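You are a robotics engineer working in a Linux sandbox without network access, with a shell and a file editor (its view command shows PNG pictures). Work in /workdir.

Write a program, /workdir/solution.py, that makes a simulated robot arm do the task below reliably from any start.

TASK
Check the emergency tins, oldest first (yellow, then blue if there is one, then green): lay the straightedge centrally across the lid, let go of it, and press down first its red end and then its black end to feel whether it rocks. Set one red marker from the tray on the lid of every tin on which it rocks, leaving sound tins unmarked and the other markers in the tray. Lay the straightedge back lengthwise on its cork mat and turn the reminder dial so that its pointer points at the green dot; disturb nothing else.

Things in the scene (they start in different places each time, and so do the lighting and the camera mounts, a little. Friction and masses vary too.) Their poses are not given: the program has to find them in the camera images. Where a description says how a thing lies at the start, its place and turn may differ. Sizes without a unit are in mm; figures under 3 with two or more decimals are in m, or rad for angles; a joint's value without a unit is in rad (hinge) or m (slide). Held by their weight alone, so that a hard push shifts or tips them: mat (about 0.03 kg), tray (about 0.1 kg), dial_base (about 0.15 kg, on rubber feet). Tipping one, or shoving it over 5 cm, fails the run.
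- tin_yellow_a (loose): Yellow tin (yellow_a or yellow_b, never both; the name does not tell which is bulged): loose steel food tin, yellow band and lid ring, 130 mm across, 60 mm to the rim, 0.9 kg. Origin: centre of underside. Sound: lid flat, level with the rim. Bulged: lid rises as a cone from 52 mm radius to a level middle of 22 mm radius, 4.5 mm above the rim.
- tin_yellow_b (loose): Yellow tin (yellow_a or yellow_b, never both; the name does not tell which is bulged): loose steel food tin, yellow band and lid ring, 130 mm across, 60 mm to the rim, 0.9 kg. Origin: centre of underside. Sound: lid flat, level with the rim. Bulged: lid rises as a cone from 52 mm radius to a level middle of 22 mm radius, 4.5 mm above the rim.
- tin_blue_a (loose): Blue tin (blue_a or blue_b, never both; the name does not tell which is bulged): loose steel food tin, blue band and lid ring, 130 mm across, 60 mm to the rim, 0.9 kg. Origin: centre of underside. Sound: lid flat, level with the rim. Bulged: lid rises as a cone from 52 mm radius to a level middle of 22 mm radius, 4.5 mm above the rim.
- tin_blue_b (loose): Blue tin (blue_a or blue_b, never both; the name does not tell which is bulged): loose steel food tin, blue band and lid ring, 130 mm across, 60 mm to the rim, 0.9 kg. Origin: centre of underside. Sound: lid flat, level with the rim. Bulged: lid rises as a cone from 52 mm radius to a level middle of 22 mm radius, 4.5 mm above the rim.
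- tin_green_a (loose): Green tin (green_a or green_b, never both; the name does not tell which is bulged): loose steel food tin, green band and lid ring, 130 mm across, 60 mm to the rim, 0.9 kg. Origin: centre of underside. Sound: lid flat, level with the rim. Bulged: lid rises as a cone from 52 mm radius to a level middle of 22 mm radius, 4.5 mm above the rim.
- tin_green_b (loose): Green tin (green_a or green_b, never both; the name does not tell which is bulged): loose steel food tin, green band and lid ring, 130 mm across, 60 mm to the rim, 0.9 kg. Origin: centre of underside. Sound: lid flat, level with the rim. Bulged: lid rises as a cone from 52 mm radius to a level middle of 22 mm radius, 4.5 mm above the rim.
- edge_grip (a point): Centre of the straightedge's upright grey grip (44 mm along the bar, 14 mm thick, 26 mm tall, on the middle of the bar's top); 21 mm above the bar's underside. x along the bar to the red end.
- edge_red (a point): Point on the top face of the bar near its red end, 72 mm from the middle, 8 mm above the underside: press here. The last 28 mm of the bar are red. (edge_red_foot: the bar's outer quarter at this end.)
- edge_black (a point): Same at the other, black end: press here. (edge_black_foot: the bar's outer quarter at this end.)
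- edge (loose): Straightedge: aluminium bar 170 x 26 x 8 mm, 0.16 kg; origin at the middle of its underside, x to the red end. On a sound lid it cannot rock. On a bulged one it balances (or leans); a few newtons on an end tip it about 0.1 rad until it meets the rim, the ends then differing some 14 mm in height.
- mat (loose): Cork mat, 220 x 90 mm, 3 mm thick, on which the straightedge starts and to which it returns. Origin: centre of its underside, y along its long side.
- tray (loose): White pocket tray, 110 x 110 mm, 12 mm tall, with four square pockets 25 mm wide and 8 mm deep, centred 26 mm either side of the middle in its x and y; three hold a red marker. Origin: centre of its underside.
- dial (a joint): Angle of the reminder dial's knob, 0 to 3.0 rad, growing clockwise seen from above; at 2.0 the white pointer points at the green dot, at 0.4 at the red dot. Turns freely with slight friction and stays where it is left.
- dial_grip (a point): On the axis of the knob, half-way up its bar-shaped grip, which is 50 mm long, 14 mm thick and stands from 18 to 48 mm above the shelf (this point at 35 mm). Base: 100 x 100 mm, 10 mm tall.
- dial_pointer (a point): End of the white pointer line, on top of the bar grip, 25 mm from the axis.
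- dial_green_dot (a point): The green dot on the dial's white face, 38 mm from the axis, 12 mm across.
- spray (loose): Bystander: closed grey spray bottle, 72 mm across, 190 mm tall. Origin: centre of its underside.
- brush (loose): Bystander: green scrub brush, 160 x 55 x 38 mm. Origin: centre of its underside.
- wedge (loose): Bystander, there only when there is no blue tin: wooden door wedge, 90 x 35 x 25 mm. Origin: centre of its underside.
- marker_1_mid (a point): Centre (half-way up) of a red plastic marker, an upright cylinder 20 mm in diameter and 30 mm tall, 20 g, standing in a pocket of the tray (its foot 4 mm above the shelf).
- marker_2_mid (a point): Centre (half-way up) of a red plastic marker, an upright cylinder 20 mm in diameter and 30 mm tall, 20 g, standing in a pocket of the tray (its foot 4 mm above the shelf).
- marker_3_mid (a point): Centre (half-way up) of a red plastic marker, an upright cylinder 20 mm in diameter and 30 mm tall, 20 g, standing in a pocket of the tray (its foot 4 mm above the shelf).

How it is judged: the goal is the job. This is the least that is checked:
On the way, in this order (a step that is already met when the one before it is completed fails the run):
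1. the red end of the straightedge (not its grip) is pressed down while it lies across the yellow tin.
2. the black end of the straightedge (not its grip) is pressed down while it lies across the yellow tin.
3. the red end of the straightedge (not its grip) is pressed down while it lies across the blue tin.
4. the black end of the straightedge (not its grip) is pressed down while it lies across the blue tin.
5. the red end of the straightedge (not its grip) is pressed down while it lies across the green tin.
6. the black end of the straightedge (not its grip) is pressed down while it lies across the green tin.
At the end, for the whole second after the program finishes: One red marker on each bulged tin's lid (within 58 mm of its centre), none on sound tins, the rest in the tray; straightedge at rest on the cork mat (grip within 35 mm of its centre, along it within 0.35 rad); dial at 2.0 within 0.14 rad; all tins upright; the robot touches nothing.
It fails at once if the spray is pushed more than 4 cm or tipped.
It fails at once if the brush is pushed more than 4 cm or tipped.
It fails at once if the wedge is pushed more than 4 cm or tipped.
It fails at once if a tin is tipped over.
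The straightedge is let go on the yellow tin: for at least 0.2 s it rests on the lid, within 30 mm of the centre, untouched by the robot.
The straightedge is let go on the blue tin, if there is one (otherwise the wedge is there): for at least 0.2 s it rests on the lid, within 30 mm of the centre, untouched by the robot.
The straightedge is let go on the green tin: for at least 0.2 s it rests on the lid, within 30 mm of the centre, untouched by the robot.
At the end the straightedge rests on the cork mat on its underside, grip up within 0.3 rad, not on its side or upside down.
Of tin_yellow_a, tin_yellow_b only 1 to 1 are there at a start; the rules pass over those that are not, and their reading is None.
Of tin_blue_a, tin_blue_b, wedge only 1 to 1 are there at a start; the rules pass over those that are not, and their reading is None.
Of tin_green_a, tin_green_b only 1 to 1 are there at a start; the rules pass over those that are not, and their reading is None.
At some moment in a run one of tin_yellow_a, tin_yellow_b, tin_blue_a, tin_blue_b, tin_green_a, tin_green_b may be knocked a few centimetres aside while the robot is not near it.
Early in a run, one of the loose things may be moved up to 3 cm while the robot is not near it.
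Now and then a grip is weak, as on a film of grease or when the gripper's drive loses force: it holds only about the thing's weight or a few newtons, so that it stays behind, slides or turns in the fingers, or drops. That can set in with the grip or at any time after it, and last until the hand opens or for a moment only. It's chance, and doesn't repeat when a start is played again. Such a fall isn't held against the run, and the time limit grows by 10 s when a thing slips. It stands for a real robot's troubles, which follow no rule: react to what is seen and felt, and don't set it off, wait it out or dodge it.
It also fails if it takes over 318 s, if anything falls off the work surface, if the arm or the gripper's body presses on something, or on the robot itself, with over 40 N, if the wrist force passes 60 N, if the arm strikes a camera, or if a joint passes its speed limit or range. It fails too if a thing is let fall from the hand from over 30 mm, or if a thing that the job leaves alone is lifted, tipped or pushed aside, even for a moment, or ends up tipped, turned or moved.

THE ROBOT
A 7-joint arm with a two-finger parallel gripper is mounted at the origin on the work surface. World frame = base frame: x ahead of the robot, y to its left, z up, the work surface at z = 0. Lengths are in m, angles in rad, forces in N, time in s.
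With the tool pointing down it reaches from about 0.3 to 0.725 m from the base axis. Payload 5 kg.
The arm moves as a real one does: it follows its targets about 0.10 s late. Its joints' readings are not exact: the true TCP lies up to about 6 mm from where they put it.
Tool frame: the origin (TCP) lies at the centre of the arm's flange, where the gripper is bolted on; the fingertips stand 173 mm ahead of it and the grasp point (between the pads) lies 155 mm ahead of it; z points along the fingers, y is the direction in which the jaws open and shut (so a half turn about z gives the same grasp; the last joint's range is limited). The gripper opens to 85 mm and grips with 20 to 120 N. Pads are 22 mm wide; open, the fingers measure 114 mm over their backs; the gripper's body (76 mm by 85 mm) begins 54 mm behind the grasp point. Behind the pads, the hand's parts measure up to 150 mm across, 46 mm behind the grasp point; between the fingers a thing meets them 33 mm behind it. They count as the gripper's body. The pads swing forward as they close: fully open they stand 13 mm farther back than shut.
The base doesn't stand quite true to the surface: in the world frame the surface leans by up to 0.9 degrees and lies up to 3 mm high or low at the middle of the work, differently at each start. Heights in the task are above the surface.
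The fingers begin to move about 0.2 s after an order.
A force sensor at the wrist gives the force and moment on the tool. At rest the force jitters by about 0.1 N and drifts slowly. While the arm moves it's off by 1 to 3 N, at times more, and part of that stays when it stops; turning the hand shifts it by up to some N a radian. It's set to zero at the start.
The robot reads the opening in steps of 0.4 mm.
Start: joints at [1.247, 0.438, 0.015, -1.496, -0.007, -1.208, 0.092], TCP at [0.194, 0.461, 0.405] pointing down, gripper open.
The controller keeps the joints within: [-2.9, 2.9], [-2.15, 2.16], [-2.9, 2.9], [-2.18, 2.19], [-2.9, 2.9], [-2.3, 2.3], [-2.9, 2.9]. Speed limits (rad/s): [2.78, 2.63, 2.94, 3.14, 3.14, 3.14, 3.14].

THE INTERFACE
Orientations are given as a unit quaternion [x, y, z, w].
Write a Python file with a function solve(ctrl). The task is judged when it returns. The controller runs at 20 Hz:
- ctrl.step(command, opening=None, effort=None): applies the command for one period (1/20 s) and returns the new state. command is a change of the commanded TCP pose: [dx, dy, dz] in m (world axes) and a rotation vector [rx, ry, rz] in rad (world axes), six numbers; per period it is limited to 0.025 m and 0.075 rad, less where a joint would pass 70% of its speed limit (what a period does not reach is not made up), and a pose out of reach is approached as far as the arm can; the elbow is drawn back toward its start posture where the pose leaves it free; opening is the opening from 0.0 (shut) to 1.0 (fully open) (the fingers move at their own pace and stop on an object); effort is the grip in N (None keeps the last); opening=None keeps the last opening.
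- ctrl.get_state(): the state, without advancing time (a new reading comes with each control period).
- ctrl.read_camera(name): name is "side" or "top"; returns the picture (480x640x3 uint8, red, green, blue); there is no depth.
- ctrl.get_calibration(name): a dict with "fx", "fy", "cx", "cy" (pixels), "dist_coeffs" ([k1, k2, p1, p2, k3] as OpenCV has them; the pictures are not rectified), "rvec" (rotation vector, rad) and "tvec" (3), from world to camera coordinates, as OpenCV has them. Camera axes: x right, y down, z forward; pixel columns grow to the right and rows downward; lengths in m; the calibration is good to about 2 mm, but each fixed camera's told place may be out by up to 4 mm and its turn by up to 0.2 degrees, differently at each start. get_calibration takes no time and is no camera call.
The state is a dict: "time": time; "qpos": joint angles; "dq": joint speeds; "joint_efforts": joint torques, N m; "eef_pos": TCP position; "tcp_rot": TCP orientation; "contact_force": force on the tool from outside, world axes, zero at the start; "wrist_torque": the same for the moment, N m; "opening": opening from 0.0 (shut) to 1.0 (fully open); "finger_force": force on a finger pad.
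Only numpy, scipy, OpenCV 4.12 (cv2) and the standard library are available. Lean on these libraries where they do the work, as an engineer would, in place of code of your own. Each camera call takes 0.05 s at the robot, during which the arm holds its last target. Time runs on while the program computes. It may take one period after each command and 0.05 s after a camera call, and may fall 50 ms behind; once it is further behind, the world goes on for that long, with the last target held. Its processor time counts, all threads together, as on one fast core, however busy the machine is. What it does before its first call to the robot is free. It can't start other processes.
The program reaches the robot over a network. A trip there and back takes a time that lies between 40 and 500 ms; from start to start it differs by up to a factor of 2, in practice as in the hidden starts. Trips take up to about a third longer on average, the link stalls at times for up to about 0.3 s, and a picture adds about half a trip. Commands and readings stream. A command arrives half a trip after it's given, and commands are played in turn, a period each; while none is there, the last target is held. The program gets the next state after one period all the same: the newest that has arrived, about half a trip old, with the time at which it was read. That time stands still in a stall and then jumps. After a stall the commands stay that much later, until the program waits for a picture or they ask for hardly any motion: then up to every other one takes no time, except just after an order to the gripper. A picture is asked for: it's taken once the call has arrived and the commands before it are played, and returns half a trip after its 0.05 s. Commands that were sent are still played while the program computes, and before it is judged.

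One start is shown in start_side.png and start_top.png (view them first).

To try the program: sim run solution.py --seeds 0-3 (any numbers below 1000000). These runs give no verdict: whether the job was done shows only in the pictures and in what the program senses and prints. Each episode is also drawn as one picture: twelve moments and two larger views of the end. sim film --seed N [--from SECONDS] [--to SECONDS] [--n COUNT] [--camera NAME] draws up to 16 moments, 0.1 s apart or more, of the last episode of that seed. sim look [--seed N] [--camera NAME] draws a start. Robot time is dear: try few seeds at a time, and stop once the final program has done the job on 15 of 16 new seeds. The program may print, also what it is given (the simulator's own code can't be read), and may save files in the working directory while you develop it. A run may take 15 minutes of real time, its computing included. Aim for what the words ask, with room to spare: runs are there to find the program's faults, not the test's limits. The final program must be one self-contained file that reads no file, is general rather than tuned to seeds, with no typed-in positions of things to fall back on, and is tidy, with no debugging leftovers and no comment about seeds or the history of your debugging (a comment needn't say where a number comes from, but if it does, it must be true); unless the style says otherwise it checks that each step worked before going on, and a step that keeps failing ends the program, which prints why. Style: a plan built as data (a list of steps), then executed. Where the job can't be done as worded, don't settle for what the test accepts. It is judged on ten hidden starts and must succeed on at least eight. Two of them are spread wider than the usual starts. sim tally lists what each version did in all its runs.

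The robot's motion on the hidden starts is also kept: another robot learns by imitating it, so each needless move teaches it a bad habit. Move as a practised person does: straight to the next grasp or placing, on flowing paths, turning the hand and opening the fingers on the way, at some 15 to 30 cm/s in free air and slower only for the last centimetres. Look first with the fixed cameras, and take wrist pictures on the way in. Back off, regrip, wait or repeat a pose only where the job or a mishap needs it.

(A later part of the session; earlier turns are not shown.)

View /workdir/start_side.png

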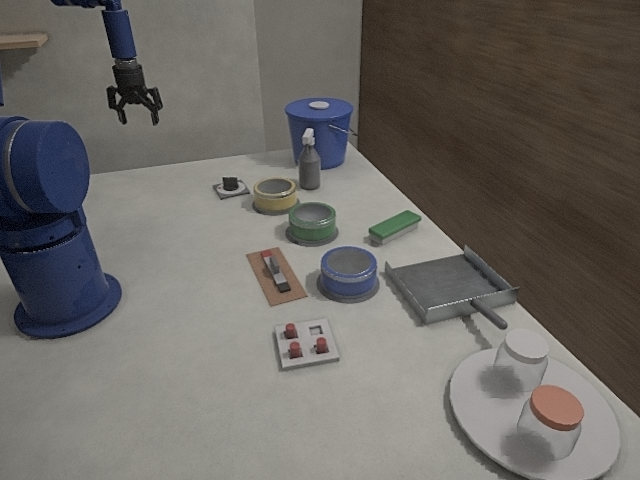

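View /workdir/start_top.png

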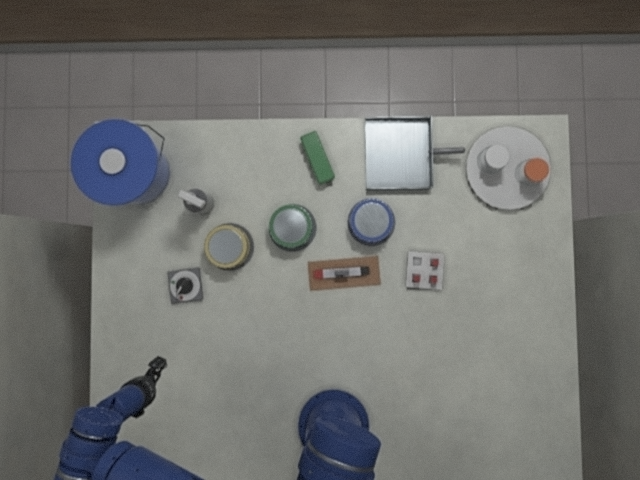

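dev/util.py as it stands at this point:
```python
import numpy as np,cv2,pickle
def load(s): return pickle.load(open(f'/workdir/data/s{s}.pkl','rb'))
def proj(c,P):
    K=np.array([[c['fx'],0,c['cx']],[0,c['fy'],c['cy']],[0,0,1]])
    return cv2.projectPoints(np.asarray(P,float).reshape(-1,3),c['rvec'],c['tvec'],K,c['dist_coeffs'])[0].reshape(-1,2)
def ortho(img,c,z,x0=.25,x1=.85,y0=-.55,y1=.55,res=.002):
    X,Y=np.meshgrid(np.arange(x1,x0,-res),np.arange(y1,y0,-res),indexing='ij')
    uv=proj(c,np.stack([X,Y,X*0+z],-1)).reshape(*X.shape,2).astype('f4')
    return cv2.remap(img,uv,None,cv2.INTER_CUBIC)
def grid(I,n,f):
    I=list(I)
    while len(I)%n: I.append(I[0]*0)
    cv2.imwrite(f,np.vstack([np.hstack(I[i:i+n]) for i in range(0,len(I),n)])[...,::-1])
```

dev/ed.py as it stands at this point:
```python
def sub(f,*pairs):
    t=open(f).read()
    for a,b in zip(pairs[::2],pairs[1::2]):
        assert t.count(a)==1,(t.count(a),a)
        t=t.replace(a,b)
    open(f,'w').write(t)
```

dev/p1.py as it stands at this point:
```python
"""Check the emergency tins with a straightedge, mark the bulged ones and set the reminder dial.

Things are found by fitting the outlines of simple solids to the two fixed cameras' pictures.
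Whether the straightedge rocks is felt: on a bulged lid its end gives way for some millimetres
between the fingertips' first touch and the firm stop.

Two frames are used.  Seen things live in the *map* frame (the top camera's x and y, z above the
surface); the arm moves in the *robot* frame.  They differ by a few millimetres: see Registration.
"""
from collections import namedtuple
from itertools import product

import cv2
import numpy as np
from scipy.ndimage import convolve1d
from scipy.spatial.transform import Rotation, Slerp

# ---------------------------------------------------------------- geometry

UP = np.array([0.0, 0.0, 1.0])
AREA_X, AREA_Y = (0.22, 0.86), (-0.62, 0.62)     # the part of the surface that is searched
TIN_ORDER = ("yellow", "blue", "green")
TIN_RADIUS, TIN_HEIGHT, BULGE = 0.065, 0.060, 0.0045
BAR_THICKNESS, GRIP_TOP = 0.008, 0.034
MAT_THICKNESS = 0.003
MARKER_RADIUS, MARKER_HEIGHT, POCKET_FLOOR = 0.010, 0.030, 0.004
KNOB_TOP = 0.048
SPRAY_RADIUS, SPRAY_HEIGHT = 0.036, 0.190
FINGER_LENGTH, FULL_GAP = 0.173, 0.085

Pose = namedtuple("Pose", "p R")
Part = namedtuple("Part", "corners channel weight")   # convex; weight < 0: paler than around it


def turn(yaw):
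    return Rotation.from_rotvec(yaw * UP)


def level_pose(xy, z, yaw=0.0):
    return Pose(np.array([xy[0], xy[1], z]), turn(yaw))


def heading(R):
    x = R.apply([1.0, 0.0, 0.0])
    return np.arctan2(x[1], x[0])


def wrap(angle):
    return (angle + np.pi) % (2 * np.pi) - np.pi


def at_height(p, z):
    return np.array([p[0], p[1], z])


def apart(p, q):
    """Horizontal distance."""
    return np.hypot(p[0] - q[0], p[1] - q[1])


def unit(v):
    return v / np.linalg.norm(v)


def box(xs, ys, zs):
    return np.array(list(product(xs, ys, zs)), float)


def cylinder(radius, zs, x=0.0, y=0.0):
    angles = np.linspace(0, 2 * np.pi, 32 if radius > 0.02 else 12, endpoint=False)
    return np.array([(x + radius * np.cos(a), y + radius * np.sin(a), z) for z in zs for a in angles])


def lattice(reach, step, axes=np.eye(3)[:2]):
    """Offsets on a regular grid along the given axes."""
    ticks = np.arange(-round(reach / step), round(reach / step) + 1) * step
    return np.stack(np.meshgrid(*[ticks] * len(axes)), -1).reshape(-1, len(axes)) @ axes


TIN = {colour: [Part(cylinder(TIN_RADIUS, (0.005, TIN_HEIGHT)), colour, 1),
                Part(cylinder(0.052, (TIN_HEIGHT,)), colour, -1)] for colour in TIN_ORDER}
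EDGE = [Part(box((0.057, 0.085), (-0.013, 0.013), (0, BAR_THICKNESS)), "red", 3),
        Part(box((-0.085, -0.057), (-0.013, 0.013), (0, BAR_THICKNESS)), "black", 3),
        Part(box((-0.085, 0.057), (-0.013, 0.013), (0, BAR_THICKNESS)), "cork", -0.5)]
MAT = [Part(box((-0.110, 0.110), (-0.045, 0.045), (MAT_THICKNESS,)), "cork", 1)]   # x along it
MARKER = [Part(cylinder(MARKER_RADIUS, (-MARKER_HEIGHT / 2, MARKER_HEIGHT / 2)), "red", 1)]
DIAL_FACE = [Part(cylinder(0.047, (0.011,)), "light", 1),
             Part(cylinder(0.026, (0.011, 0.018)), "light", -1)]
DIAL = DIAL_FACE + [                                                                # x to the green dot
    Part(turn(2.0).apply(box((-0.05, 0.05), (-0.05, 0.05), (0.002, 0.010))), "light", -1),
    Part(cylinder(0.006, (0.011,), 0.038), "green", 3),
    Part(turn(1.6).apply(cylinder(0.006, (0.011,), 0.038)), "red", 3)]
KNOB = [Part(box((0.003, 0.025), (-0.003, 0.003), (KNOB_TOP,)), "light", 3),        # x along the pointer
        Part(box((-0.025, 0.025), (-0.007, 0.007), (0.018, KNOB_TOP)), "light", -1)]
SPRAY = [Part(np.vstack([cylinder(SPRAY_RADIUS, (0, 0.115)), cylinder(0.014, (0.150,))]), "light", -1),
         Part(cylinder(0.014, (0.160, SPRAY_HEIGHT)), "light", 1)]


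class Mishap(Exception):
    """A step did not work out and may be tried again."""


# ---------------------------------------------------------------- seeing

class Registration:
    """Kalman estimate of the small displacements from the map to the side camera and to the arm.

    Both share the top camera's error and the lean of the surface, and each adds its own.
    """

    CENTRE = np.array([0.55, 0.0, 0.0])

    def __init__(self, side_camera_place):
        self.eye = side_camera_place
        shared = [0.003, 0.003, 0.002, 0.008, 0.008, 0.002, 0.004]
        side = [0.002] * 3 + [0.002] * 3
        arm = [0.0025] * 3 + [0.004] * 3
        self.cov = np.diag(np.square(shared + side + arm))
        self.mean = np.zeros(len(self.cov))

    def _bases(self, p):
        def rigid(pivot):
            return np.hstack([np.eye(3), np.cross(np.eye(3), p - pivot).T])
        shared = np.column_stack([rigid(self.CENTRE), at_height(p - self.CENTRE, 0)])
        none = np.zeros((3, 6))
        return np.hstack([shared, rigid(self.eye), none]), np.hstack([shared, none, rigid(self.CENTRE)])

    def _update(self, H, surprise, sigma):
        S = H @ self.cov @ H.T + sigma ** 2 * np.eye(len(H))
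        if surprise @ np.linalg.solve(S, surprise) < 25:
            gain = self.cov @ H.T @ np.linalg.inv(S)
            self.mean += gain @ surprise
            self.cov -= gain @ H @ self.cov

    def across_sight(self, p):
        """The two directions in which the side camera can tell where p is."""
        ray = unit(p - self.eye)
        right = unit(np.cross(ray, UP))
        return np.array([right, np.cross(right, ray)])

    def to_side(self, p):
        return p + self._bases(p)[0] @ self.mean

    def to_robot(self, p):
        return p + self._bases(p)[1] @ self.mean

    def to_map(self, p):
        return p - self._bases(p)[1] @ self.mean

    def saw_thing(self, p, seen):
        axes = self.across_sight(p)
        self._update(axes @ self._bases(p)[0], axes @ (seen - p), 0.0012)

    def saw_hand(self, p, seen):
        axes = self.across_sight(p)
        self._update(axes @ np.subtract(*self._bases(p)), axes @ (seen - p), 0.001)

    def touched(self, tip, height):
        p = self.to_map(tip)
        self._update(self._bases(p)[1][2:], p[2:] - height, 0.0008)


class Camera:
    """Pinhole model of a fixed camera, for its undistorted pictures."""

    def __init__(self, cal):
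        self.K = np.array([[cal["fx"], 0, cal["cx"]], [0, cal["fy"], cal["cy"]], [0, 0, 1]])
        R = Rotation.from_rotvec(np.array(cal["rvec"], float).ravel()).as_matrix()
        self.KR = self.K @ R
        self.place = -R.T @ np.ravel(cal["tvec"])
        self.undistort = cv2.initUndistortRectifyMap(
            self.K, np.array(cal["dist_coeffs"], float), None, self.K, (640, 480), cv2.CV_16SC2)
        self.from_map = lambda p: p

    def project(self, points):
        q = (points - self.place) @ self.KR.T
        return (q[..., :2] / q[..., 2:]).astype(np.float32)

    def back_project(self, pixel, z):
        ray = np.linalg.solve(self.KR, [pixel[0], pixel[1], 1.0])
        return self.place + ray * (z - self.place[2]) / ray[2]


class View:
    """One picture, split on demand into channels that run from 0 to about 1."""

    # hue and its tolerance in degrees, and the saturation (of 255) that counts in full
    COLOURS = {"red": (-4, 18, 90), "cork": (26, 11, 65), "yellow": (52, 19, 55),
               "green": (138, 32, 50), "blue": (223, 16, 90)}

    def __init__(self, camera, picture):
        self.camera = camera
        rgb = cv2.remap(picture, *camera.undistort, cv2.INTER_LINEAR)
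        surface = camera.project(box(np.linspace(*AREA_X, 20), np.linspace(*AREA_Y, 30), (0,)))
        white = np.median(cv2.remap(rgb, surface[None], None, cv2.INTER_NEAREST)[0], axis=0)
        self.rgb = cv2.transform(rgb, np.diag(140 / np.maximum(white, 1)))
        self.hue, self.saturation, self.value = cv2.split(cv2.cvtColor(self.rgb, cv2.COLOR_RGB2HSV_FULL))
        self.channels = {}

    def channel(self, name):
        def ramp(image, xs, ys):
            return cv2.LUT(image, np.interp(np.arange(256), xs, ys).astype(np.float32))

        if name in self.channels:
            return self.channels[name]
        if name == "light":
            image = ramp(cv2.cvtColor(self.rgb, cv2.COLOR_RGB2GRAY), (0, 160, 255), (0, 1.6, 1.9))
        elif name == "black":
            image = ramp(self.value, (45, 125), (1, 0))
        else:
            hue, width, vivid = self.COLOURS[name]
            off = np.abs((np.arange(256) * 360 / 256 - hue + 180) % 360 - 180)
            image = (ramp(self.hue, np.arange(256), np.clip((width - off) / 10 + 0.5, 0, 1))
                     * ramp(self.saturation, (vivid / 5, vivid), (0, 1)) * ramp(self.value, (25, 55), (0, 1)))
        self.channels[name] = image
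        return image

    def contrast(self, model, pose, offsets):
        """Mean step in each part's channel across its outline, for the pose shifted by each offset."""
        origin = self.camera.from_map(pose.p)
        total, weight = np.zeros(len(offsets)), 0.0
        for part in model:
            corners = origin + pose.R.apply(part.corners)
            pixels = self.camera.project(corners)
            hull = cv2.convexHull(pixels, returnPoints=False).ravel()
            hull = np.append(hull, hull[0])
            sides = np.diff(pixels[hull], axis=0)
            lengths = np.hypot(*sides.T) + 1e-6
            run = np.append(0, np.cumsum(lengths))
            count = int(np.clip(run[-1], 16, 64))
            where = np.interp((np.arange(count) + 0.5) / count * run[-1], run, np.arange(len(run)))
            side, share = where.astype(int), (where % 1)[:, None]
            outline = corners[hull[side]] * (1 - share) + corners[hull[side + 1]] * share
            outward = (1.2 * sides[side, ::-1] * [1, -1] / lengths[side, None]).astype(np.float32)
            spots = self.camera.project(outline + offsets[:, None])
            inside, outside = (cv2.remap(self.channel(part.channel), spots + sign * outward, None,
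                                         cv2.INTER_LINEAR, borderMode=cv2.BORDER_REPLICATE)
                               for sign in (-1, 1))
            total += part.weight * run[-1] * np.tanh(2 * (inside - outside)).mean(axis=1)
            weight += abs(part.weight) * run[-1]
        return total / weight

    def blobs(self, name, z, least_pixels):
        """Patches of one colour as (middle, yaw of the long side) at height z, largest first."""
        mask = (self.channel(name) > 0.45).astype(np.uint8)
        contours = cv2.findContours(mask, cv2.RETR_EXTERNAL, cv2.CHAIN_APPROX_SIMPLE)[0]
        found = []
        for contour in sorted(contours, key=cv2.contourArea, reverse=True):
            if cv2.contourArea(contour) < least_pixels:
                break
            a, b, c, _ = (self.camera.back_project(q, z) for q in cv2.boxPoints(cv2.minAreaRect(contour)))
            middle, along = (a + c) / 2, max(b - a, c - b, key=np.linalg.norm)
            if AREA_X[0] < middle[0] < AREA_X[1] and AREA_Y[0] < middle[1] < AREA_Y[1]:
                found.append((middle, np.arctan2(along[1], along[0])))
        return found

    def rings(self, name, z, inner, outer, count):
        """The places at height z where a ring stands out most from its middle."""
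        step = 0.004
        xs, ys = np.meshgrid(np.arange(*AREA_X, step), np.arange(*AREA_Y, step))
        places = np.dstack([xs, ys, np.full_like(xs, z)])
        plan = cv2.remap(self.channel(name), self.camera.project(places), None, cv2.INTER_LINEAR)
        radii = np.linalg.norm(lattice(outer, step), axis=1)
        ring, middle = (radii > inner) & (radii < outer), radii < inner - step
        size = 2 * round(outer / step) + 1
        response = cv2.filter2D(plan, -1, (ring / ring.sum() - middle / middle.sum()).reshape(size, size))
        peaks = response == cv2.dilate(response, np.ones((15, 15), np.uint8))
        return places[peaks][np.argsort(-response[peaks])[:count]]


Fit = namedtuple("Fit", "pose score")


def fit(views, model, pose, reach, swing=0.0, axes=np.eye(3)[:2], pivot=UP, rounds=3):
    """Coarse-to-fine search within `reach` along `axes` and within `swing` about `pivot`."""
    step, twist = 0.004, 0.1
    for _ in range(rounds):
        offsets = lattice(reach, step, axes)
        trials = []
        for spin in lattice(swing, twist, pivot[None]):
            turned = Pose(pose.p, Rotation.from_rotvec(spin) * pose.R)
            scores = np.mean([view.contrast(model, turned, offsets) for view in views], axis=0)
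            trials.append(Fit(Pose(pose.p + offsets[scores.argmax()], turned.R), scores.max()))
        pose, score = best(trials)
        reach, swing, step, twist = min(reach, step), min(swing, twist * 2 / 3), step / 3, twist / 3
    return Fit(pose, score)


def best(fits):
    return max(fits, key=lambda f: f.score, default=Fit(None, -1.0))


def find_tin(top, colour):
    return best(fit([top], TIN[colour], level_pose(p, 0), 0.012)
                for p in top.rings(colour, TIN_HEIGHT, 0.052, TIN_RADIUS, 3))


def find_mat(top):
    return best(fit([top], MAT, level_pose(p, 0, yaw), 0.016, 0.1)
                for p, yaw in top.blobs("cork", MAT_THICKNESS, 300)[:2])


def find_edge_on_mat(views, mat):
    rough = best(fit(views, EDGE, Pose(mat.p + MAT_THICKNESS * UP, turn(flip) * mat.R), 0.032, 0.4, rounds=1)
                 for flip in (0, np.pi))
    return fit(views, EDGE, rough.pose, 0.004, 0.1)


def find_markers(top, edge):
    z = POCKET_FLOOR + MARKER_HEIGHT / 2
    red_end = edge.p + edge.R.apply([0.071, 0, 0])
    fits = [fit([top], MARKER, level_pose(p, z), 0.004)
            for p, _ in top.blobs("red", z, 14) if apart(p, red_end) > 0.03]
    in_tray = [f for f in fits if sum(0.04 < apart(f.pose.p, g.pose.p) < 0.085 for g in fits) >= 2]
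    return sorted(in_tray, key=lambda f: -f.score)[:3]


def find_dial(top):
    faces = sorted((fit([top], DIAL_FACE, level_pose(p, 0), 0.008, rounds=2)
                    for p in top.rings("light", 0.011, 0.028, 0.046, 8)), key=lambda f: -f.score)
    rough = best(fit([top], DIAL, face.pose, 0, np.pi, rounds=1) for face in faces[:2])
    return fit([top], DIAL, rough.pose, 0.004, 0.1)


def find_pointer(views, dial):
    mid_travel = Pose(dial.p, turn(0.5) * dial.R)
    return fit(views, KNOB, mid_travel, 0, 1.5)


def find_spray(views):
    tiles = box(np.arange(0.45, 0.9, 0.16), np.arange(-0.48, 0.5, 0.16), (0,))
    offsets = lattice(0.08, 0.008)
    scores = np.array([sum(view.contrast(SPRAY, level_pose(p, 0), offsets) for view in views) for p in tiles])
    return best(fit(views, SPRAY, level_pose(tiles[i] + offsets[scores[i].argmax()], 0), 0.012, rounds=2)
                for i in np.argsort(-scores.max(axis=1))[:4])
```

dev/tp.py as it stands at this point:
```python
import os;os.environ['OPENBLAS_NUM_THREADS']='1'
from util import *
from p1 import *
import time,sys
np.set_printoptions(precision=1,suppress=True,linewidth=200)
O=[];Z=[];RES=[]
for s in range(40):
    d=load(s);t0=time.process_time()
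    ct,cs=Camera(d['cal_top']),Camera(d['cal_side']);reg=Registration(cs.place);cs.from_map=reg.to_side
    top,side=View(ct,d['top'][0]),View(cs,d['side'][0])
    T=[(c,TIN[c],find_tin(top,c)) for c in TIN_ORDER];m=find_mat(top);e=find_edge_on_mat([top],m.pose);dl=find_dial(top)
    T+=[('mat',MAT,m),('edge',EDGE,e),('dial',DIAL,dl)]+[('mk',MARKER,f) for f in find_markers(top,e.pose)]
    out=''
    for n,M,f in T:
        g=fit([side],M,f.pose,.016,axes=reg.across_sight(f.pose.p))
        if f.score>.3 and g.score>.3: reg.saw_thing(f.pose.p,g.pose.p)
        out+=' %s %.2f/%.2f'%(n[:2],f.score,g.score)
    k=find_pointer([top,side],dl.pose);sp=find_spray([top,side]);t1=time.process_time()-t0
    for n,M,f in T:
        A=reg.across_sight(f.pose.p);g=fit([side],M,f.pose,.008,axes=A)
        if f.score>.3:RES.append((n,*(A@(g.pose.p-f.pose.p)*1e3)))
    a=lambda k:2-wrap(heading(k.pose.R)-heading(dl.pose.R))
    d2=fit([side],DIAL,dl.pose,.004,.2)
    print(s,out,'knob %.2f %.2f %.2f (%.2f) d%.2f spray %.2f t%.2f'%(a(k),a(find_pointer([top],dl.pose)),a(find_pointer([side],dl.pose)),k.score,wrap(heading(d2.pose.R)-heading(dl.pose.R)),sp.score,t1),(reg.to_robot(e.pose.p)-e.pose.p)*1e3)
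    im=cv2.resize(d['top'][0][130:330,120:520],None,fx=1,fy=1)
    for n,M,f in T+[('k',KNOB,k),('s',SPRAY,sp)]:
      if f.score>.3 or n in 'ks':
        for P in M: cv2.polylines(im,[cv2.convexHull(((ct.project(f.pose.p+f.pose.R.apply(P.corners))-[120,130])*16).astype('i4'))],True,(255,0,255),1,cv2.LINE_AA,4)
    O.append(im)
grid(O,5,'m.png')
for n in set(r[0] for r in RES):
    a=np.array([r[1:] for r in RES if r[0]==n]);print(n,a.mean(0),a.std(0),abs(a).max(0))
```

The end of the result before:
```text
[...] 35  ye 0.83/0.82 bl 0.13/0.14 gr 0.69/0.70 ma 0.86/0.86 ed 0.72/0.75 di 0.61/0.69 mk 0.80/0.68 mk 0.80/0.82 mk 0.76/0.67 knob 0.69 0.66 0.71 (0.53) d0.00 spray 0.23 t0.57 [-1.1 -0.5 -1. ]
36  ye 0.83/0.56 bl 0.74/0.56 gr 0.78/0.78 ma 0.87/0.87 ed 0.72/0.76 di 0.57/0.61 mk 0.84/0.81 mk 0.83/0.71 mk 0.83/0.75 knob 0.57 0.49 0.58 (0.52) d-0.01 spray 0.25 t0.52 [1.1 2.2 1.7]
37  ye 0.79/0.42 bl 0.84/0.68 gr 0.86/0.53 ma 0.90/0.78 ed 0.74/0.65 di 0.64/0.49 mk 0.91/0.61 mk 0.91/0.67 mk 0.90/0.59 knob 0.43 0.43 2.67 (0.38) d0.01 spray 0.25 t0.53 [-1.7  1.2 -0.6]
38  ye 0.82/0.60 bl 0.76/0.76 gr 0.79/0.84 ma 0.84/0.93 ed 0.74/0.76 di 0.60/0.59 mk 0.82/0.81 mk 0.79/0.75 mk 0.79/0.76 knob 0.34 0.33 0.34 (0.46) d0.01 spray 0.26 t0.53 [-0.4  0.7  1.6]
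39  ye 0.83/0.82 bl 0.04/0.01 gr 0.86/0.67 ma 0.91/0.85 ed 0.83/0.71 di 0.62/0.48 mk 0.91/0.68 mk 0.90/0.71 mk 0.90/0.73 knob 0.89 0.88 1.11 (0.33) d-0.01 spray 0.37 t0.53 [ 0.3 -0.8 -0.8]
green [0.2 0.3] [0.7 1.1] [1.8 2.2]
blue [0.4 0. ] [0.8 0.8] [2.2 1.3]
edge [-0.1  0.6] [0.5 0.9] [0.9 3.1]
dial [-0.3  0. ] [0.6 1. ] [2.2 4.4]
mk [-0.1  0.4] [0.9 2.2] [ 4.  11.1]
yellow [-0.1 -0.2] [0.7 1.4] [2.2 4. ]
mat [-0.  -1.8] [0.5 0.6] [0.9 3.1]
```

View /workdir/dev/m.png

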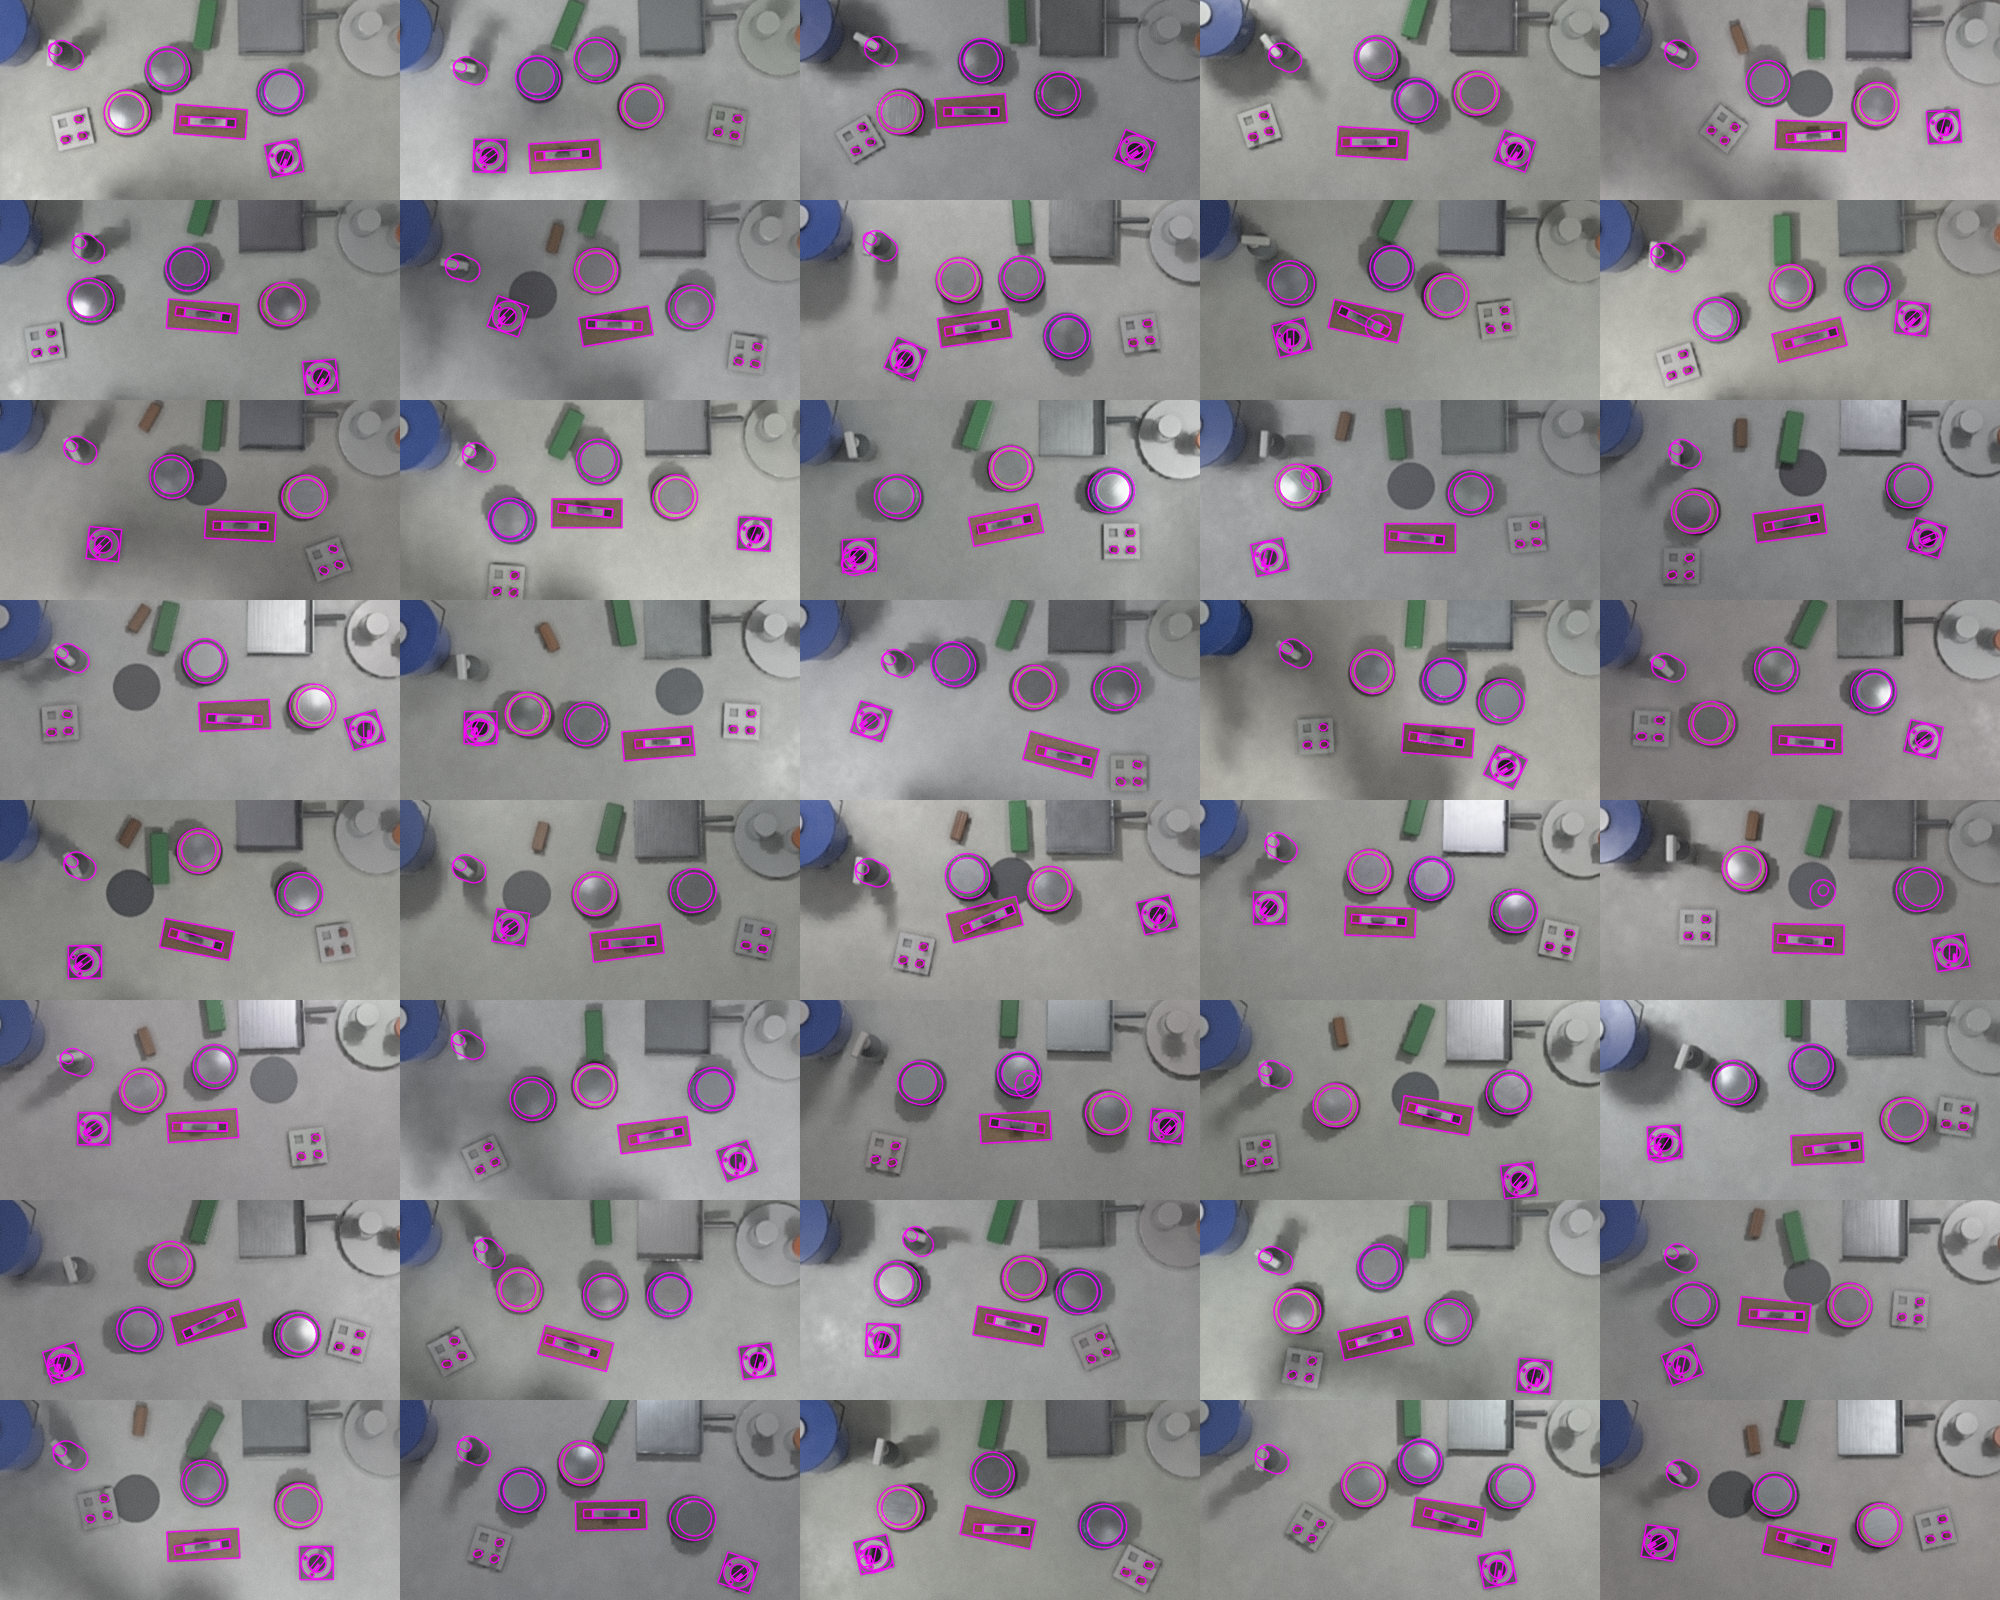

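```bash
cd /workdir/dev; cat > tc.py <<'E'
from util import *
from p1 import *
I=[]
for s in (1,32,33,6,0,20):
    d=load(s);ct,cs=Camera(d['cal_top']),Camera(d['cal_side']);top,side=View(ct,d['top'][0]),View(cs,d['side'][0])
    f=find_spray([top,side]);print(f.pose.p)
    for v in (top,side):
        u=np.round(v.camera.project(f.pose.p+[0,0,.1] if s!=20 else np.array([.435,-.425,.02])));im=cv2.resize(cv2.getRectSubPix(v.rgb,(81,81),tuple(u)),(405,405),interpolation=2)
        for P in SPRAY: cv2.polylines(im,[cv2.convexHull(((v.camera.project(f.pose.p+P.corners)-u+40.5)*5).astype('i4'))],True,(255,0,255))
        I.append(im)
print(top.blobs('red',.02,3))
grid(I,4,'m.png')
E
python3 tc.py
```

View /workdir/dev/m.png

```text
[0.67666667 0.412      0.        ]
[0.74066667 0.26266667 0.        ]
[0.66733333 0.40133333 0.        ]
[0.67666667 0.42266667 0.        ]
[0.71666667 0.408      0.        ]
[0.666      0.36133333 0.        ]
[(array([0.46457103, 0.08470652, 0.02      ]), np.float64(-0.2441513086662339)), (array([ 0.4634762 , -0.44728683,  0.02      ]), np.float64(-0.801090085580033)), (array([ 0.41138349, -0.45664024,  0.02      ]), np.float64(-0.8028522174195625)), (array([ 0.40462554, -0.40544142,  0.02      ]), np.float64(-1.5750361036581428))]
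```

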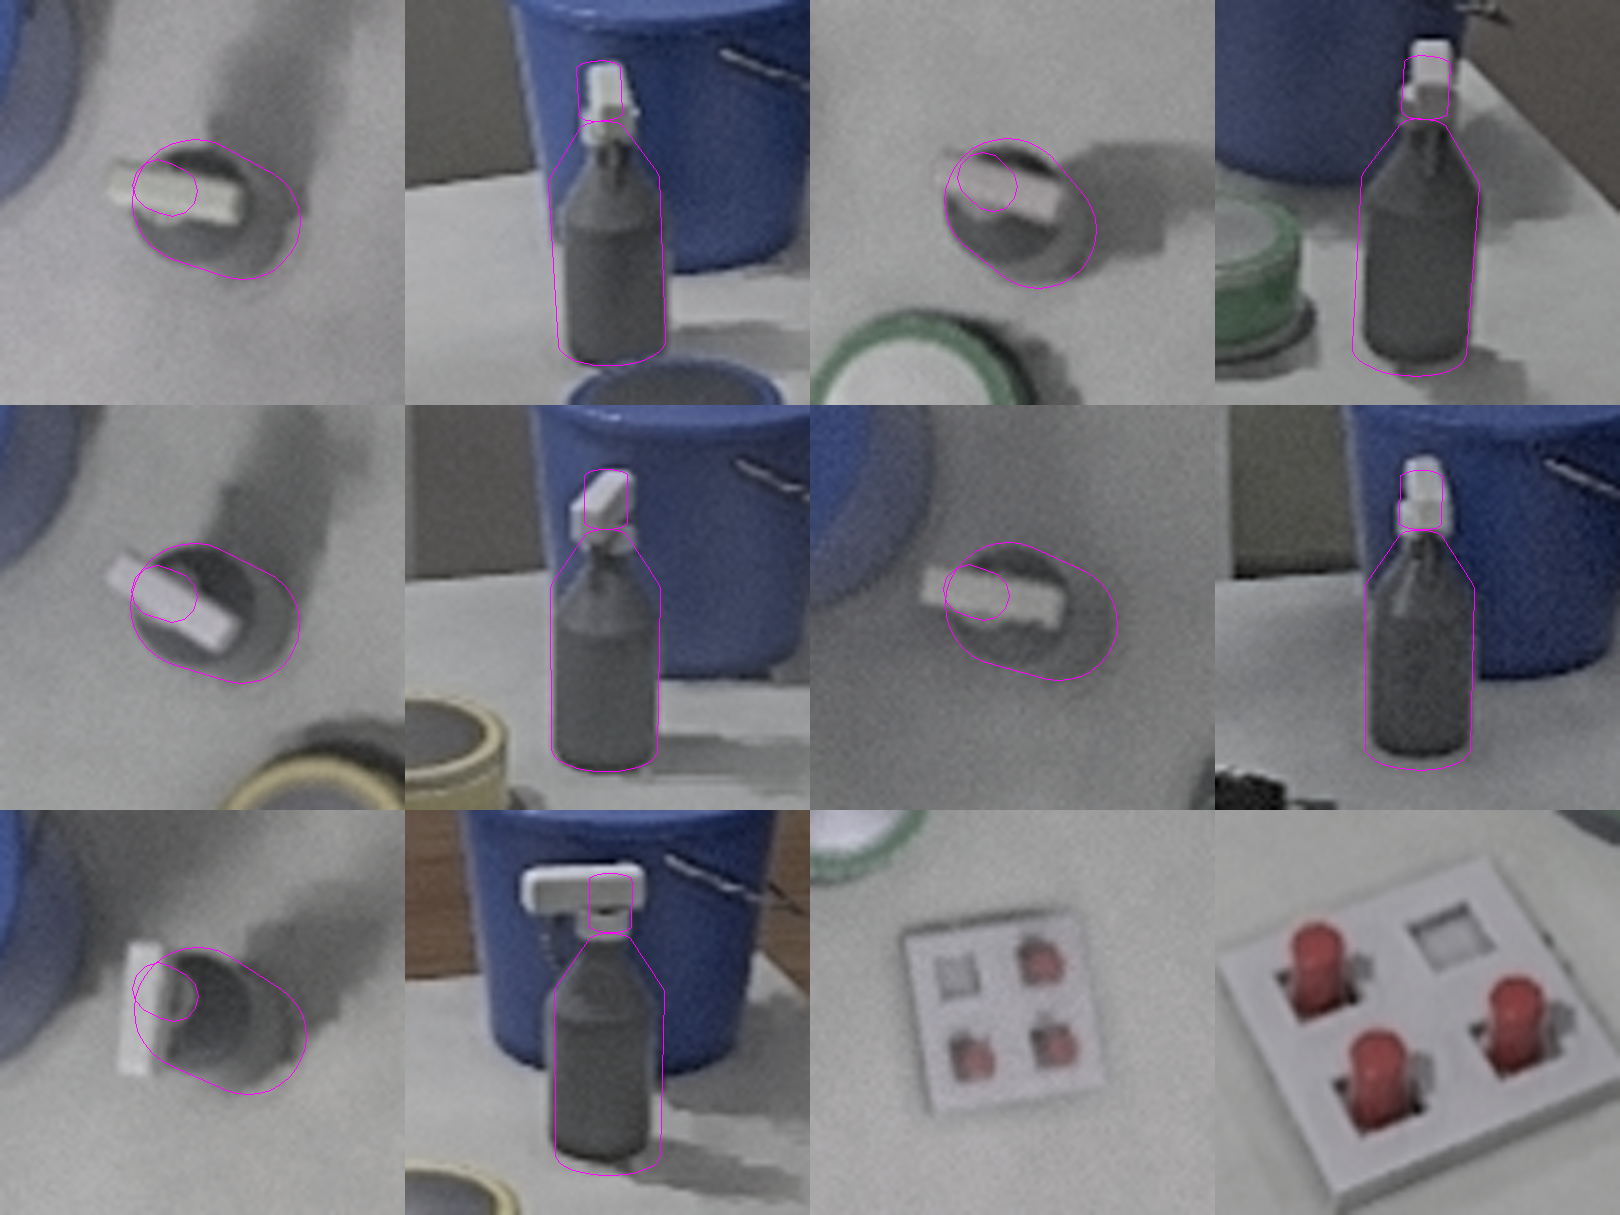

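```bash
cd /workdir/dev; python3 - <<'E'
from ed import sub
sub('p1.py','''[Part(np.vstack([cylinder(SPRAY_RADIUS, (0, 0.115)), cylinder(0.014, (0.150,))]), "light", -1),
         Part(cylinder(0.014, (0.160, SPRAY_HEIGHT)), "light", 1)]''','''[Part(np.vstack([cylinder(0.033, (0.003, 0.108)), cylinder(0.014, (0.145,))]), "slate", 1),
         Part(cylinder(0.014, (0.160, SPRAY_HEIGHT)), "light", 1)]''',
'''        else:
            hue, width, vivid''','''        elif name == "slate":
            image = ramp(self.value, (80, 135), (1, 0)) * ramp(self.saturation, (30, 65), (1, 0))
        else:
            hue, width, vivid''','"red": (-4, 18, 90)','"red": (-4, 18, 80)','> 0.45).astype','> 0.4).astype','"red", z, 14)','"red", z, 6)',
'offsets = lattice(0.08, 0.008)','offsets = lattice(0.08, 0.006)',
'(-0.045, 0.045), (MAT_THICKNESS,))','(-0.045, 0.045), (0, MAT_THICKNESS))',
'DIAL_FACE = [Part','POCKETED_MARKER = [Part(cylinder(MARKER_RADIUS, (-0.010, MARKER_HEIGHT / 2)), "red", 1)]\nDIAL_FACE = [Part',
'fit([top], MARKER, level','fit([top], POCKETED_MARKER, level')
sub('tp.py',"('mk',MARKER","('mk',POCKETED_MARKER","print(s,out,'knob","print(s,len(T),sp.pose.p*1e3,'knob")
E
python3 tp.py | cut -c1-100
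```

```text
0 9 [717.3 408.7   0. ] knob 0.59 0.52 0.64 (0.48) d-0.01 spray 0.53 t0.50 [-1.4 -0.9 -0. ]
1 9 [674.7 415.3   0. ] knob 0.92 0.89 1.19 (0.30) d0.01 spray 0.54 t0.46 [ 2.3 -3.6  0.5]
2 9 [729.3 376.7   0. ] knob 0.59 0.56 0.60 (0.47) d0.01 spray 0.42 t0.43 [-2.   0.3  0.7]
3 9 [700.7 400.7   0. ] knob 0.19 0.20 0.19 (0.48) d0.00 spray 0.35 t0.45 [-0.2 -0.5 -2. ]
4 9 [716.7 394.    0. ] knob 0.32 0.29 0.38 (0.54) d0.02 spray 0.55 t0.50 [0.9 0.3 1.1]
5 9 [726.7 341.3   0. ] knob 0.58 0.57 0.59 (0.48) d0.00 spray 0.49 t0.47 [ 0.3 -1.7  0.5]
6 9 [674.7 418.7   0. ] knob 0.42 0.39 0.73 (0.31) d0.00 spray 0.52 t0.66 [0.2 2.4 1.5]
7 9 [725.3 390.7   0. ] knob 0.27 0.24 0.60 (0.35) d0.06 spray 0.51 t0.44 [-1.8  0.3  1.4]
8 9 [725.3 416.    0. ] knob 0.27 0.26 0.66 (0.37) d-0.01 spray 0.35 t0.45 [-0.6 -1.3 -0.7]
9 9 [726.7 414.    0. ] knob 0.67 0.60 0.69 (0.51) d0.00 spray 0.47 t0.45 [-4.   0.   0.4]
10 9 [698.  372.7   0. ] knob 0.70 0.67 0.84 (0.26) d-0.01 spray 0.44 t0.46 [0.4 1.2 0.8]
11 9 [708.7 399.3   0. ] knob 0.36 0.32 0.37 (0.54) d0.00 spray 0.49 t0.45 [2.4 0.1 0.5]
12 9 [732.7 426.    0. ] knob 0.81 0.78 1.07 (0.35) d0.00 spray 0.48 t0.46 [-2.5 -0.1  0. ]
13 9 [742. 390.   0.] knob 0.46 0.44 0.92 (0.35) d-0.01 spray 0.41 t0.46 [-2.9 -0.2  0.1]
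14 9 [684.7 358.7   0. ] knob 0.87 0.90 0.86 (0.49) d-0.01 spray 0.49 t0.45 [ 0.4 -1.4 -0.6]
15 9 [686.  429.3   0. ] knob 0.23 0.28 0.22 (0.53) d0.00 spray 0.52 t0.45 [-0.7 -2.5 -1.8]
16 9 [690.7 409.3   0. ] knob 0.51 0.51 2.50 (0.37) d0.02 spray 0.56 t0.48 [1.  0.3 3.7]
17 9 [667.3 348.7   0. ] knob 0.63 0.61 0.83 (0.39) d-0.03 spray 0.40 t0.45 [ 1.3 -3.6 -3.2]
18 9 [689.3 351.3   0. ] knob 0.56 0.56 0.56 (0.50) d0.02 spray 0.42 t0.44 [-0.6  0.9 -1. ]
19 9 [680.  403.3   0. ] knob 0.71 0.71 0.70 (0.56) d0.01 spray 0.53 t0.71 [-1.5 -2.3 -0.3]
20 9 [665.3 362.    0. ] knob 0.97 0.90 1.08 (0.32) d0.03 spray 0.49 t0.49 [ 1.   0.9 -0.5]
21 9 [692.  397.3   0. ] knob 0.79 0.76 0.93 (0.34) d0.00 spray 0.57 t0.52 [-2.1 -1.  -0.3]
22 9 [659.3 406.    0. ] knob 0.79 0.77 0.80 (0.54) d-0.01 spray 0.46 t0.62 [-0.2  0.2  0.4]
23 9 [711.3 378.    0. ] knob 0.71 0.71 1.07 (0.43) d-0.02 spray 0.49 t0.43 [-1.5  0.6 -0.3]
24 9 [711.3 384.7   0. ] knob 0.19 0.17 0.19 (0.50) d-0.01 spray 0.34 t0.45 [ 1.1 -4.6 -2.2]
25 9 [678.  388.7   0. ] knob 0.92 0.87 1.09 (0.35) d-0.02 spray 0.42 t0.45 [2.  1.1 1.8]
26 9 [716.  422.7   0. ] knob 0.30 0.30 0.30 (0.49) d0.00 spray 0.45 t0.45 [ 2.9 -2.6  0.7]
27 9 [708.7 416.    0. ] knob 0.62 0.69 0.61 (0.49) d0.00 spray 0.44 t0.44 [-3.9  1.1  0.1]
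28 9 [659.3 414.    0. ] knob 0.82 0.82 0.83 (0.54) d0.01 spray 0.43 t0.45 [ 0.3 -0.2  0.1]
29 9 [706.7 344.7   0. ] knob 0.62 0.61 1.01 (0.38) d-0.03 spray 0.40 t0.44 [-0.9  0.4  0.7]
30 9 [682.7 369.3   0. ] knob 0.61 0.61 0.93 (0.35) d-0.01 spray 0.48 t0.44 [ 1.5 -1.5  0.2]
31 9 [728.  336.7   0. ] knob 0.39 0.43 0.39 (0.55) d0.00 spray 0.33 t0.44 [-6.3 -0.6 -1.6]
32 9 [738.7 264.7   0. ] knob 0.28 0.26 0.83 (0.39) d0.02 spray 0.48 t0.44 [ 1.7 -1.2 -0.3]
33 9 [667.3 403.3   0. ] knob 0.16 0.16 0.14 (0.46) d-0.01 spray 0.55 t0.45 [ 0.5 -0.7 -0.2]
34 9 [694.7 378.    0. ] knob 0.59 0.56 0.87 (0.37) d-0.02 spray 0.44 t0.46 [0.1 0.2 0.3]
35 9 [722.  411.3   0. ] knob 0.67 0.66 0.67 (0.52) d0.00 spray 0.43 t0.50 [-1.2 -0.5 -0.9]
36 9 [708.7 374.    0. ] knob 0.57 0.49 0.58 (0.52) d-0.01 spray 0.52 t0.47 [0.9 2.2 1.7]
37 9 [729.3 358.7   0. ] knob 0.43 0.43 2.74 (0.37) d0.01 spray 0.47 t0.47 [-1.8  0.7 -0.7]
38 9 [671.3 422.7   0. ] knob 0.31 0.33 0.32 (0.45) d0.02 spray 0.51 t0.48 [-0.6  0.7  2. ]
39 9 [658. 366.   0.] knob 0.91 0.88 1.11 (0.32) d0.00 spray 0.52 t0.48 [-0.1 -1.4 -0.5]
edge [-0.1  0.9] [0.4 0.9] [1.3 3.6]
green [0.  0.2] [0.8 0.8] [1.8 2.2]
blue [ 0.3 -0.1] [0.8 0.6] [2.2 1.3]
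dial [-0.2 -0.4] [0.6 0.7] [2.2 2.7]
mat [ 0.  -0.2] [0.5 0.5] [0.9 1.3]
mk [-0.  -0.1] [0.6 1.2] [1.8 8.4]
yellow [-0.2 -0.2] [0.7 1.4] [1.8 4. ]
```

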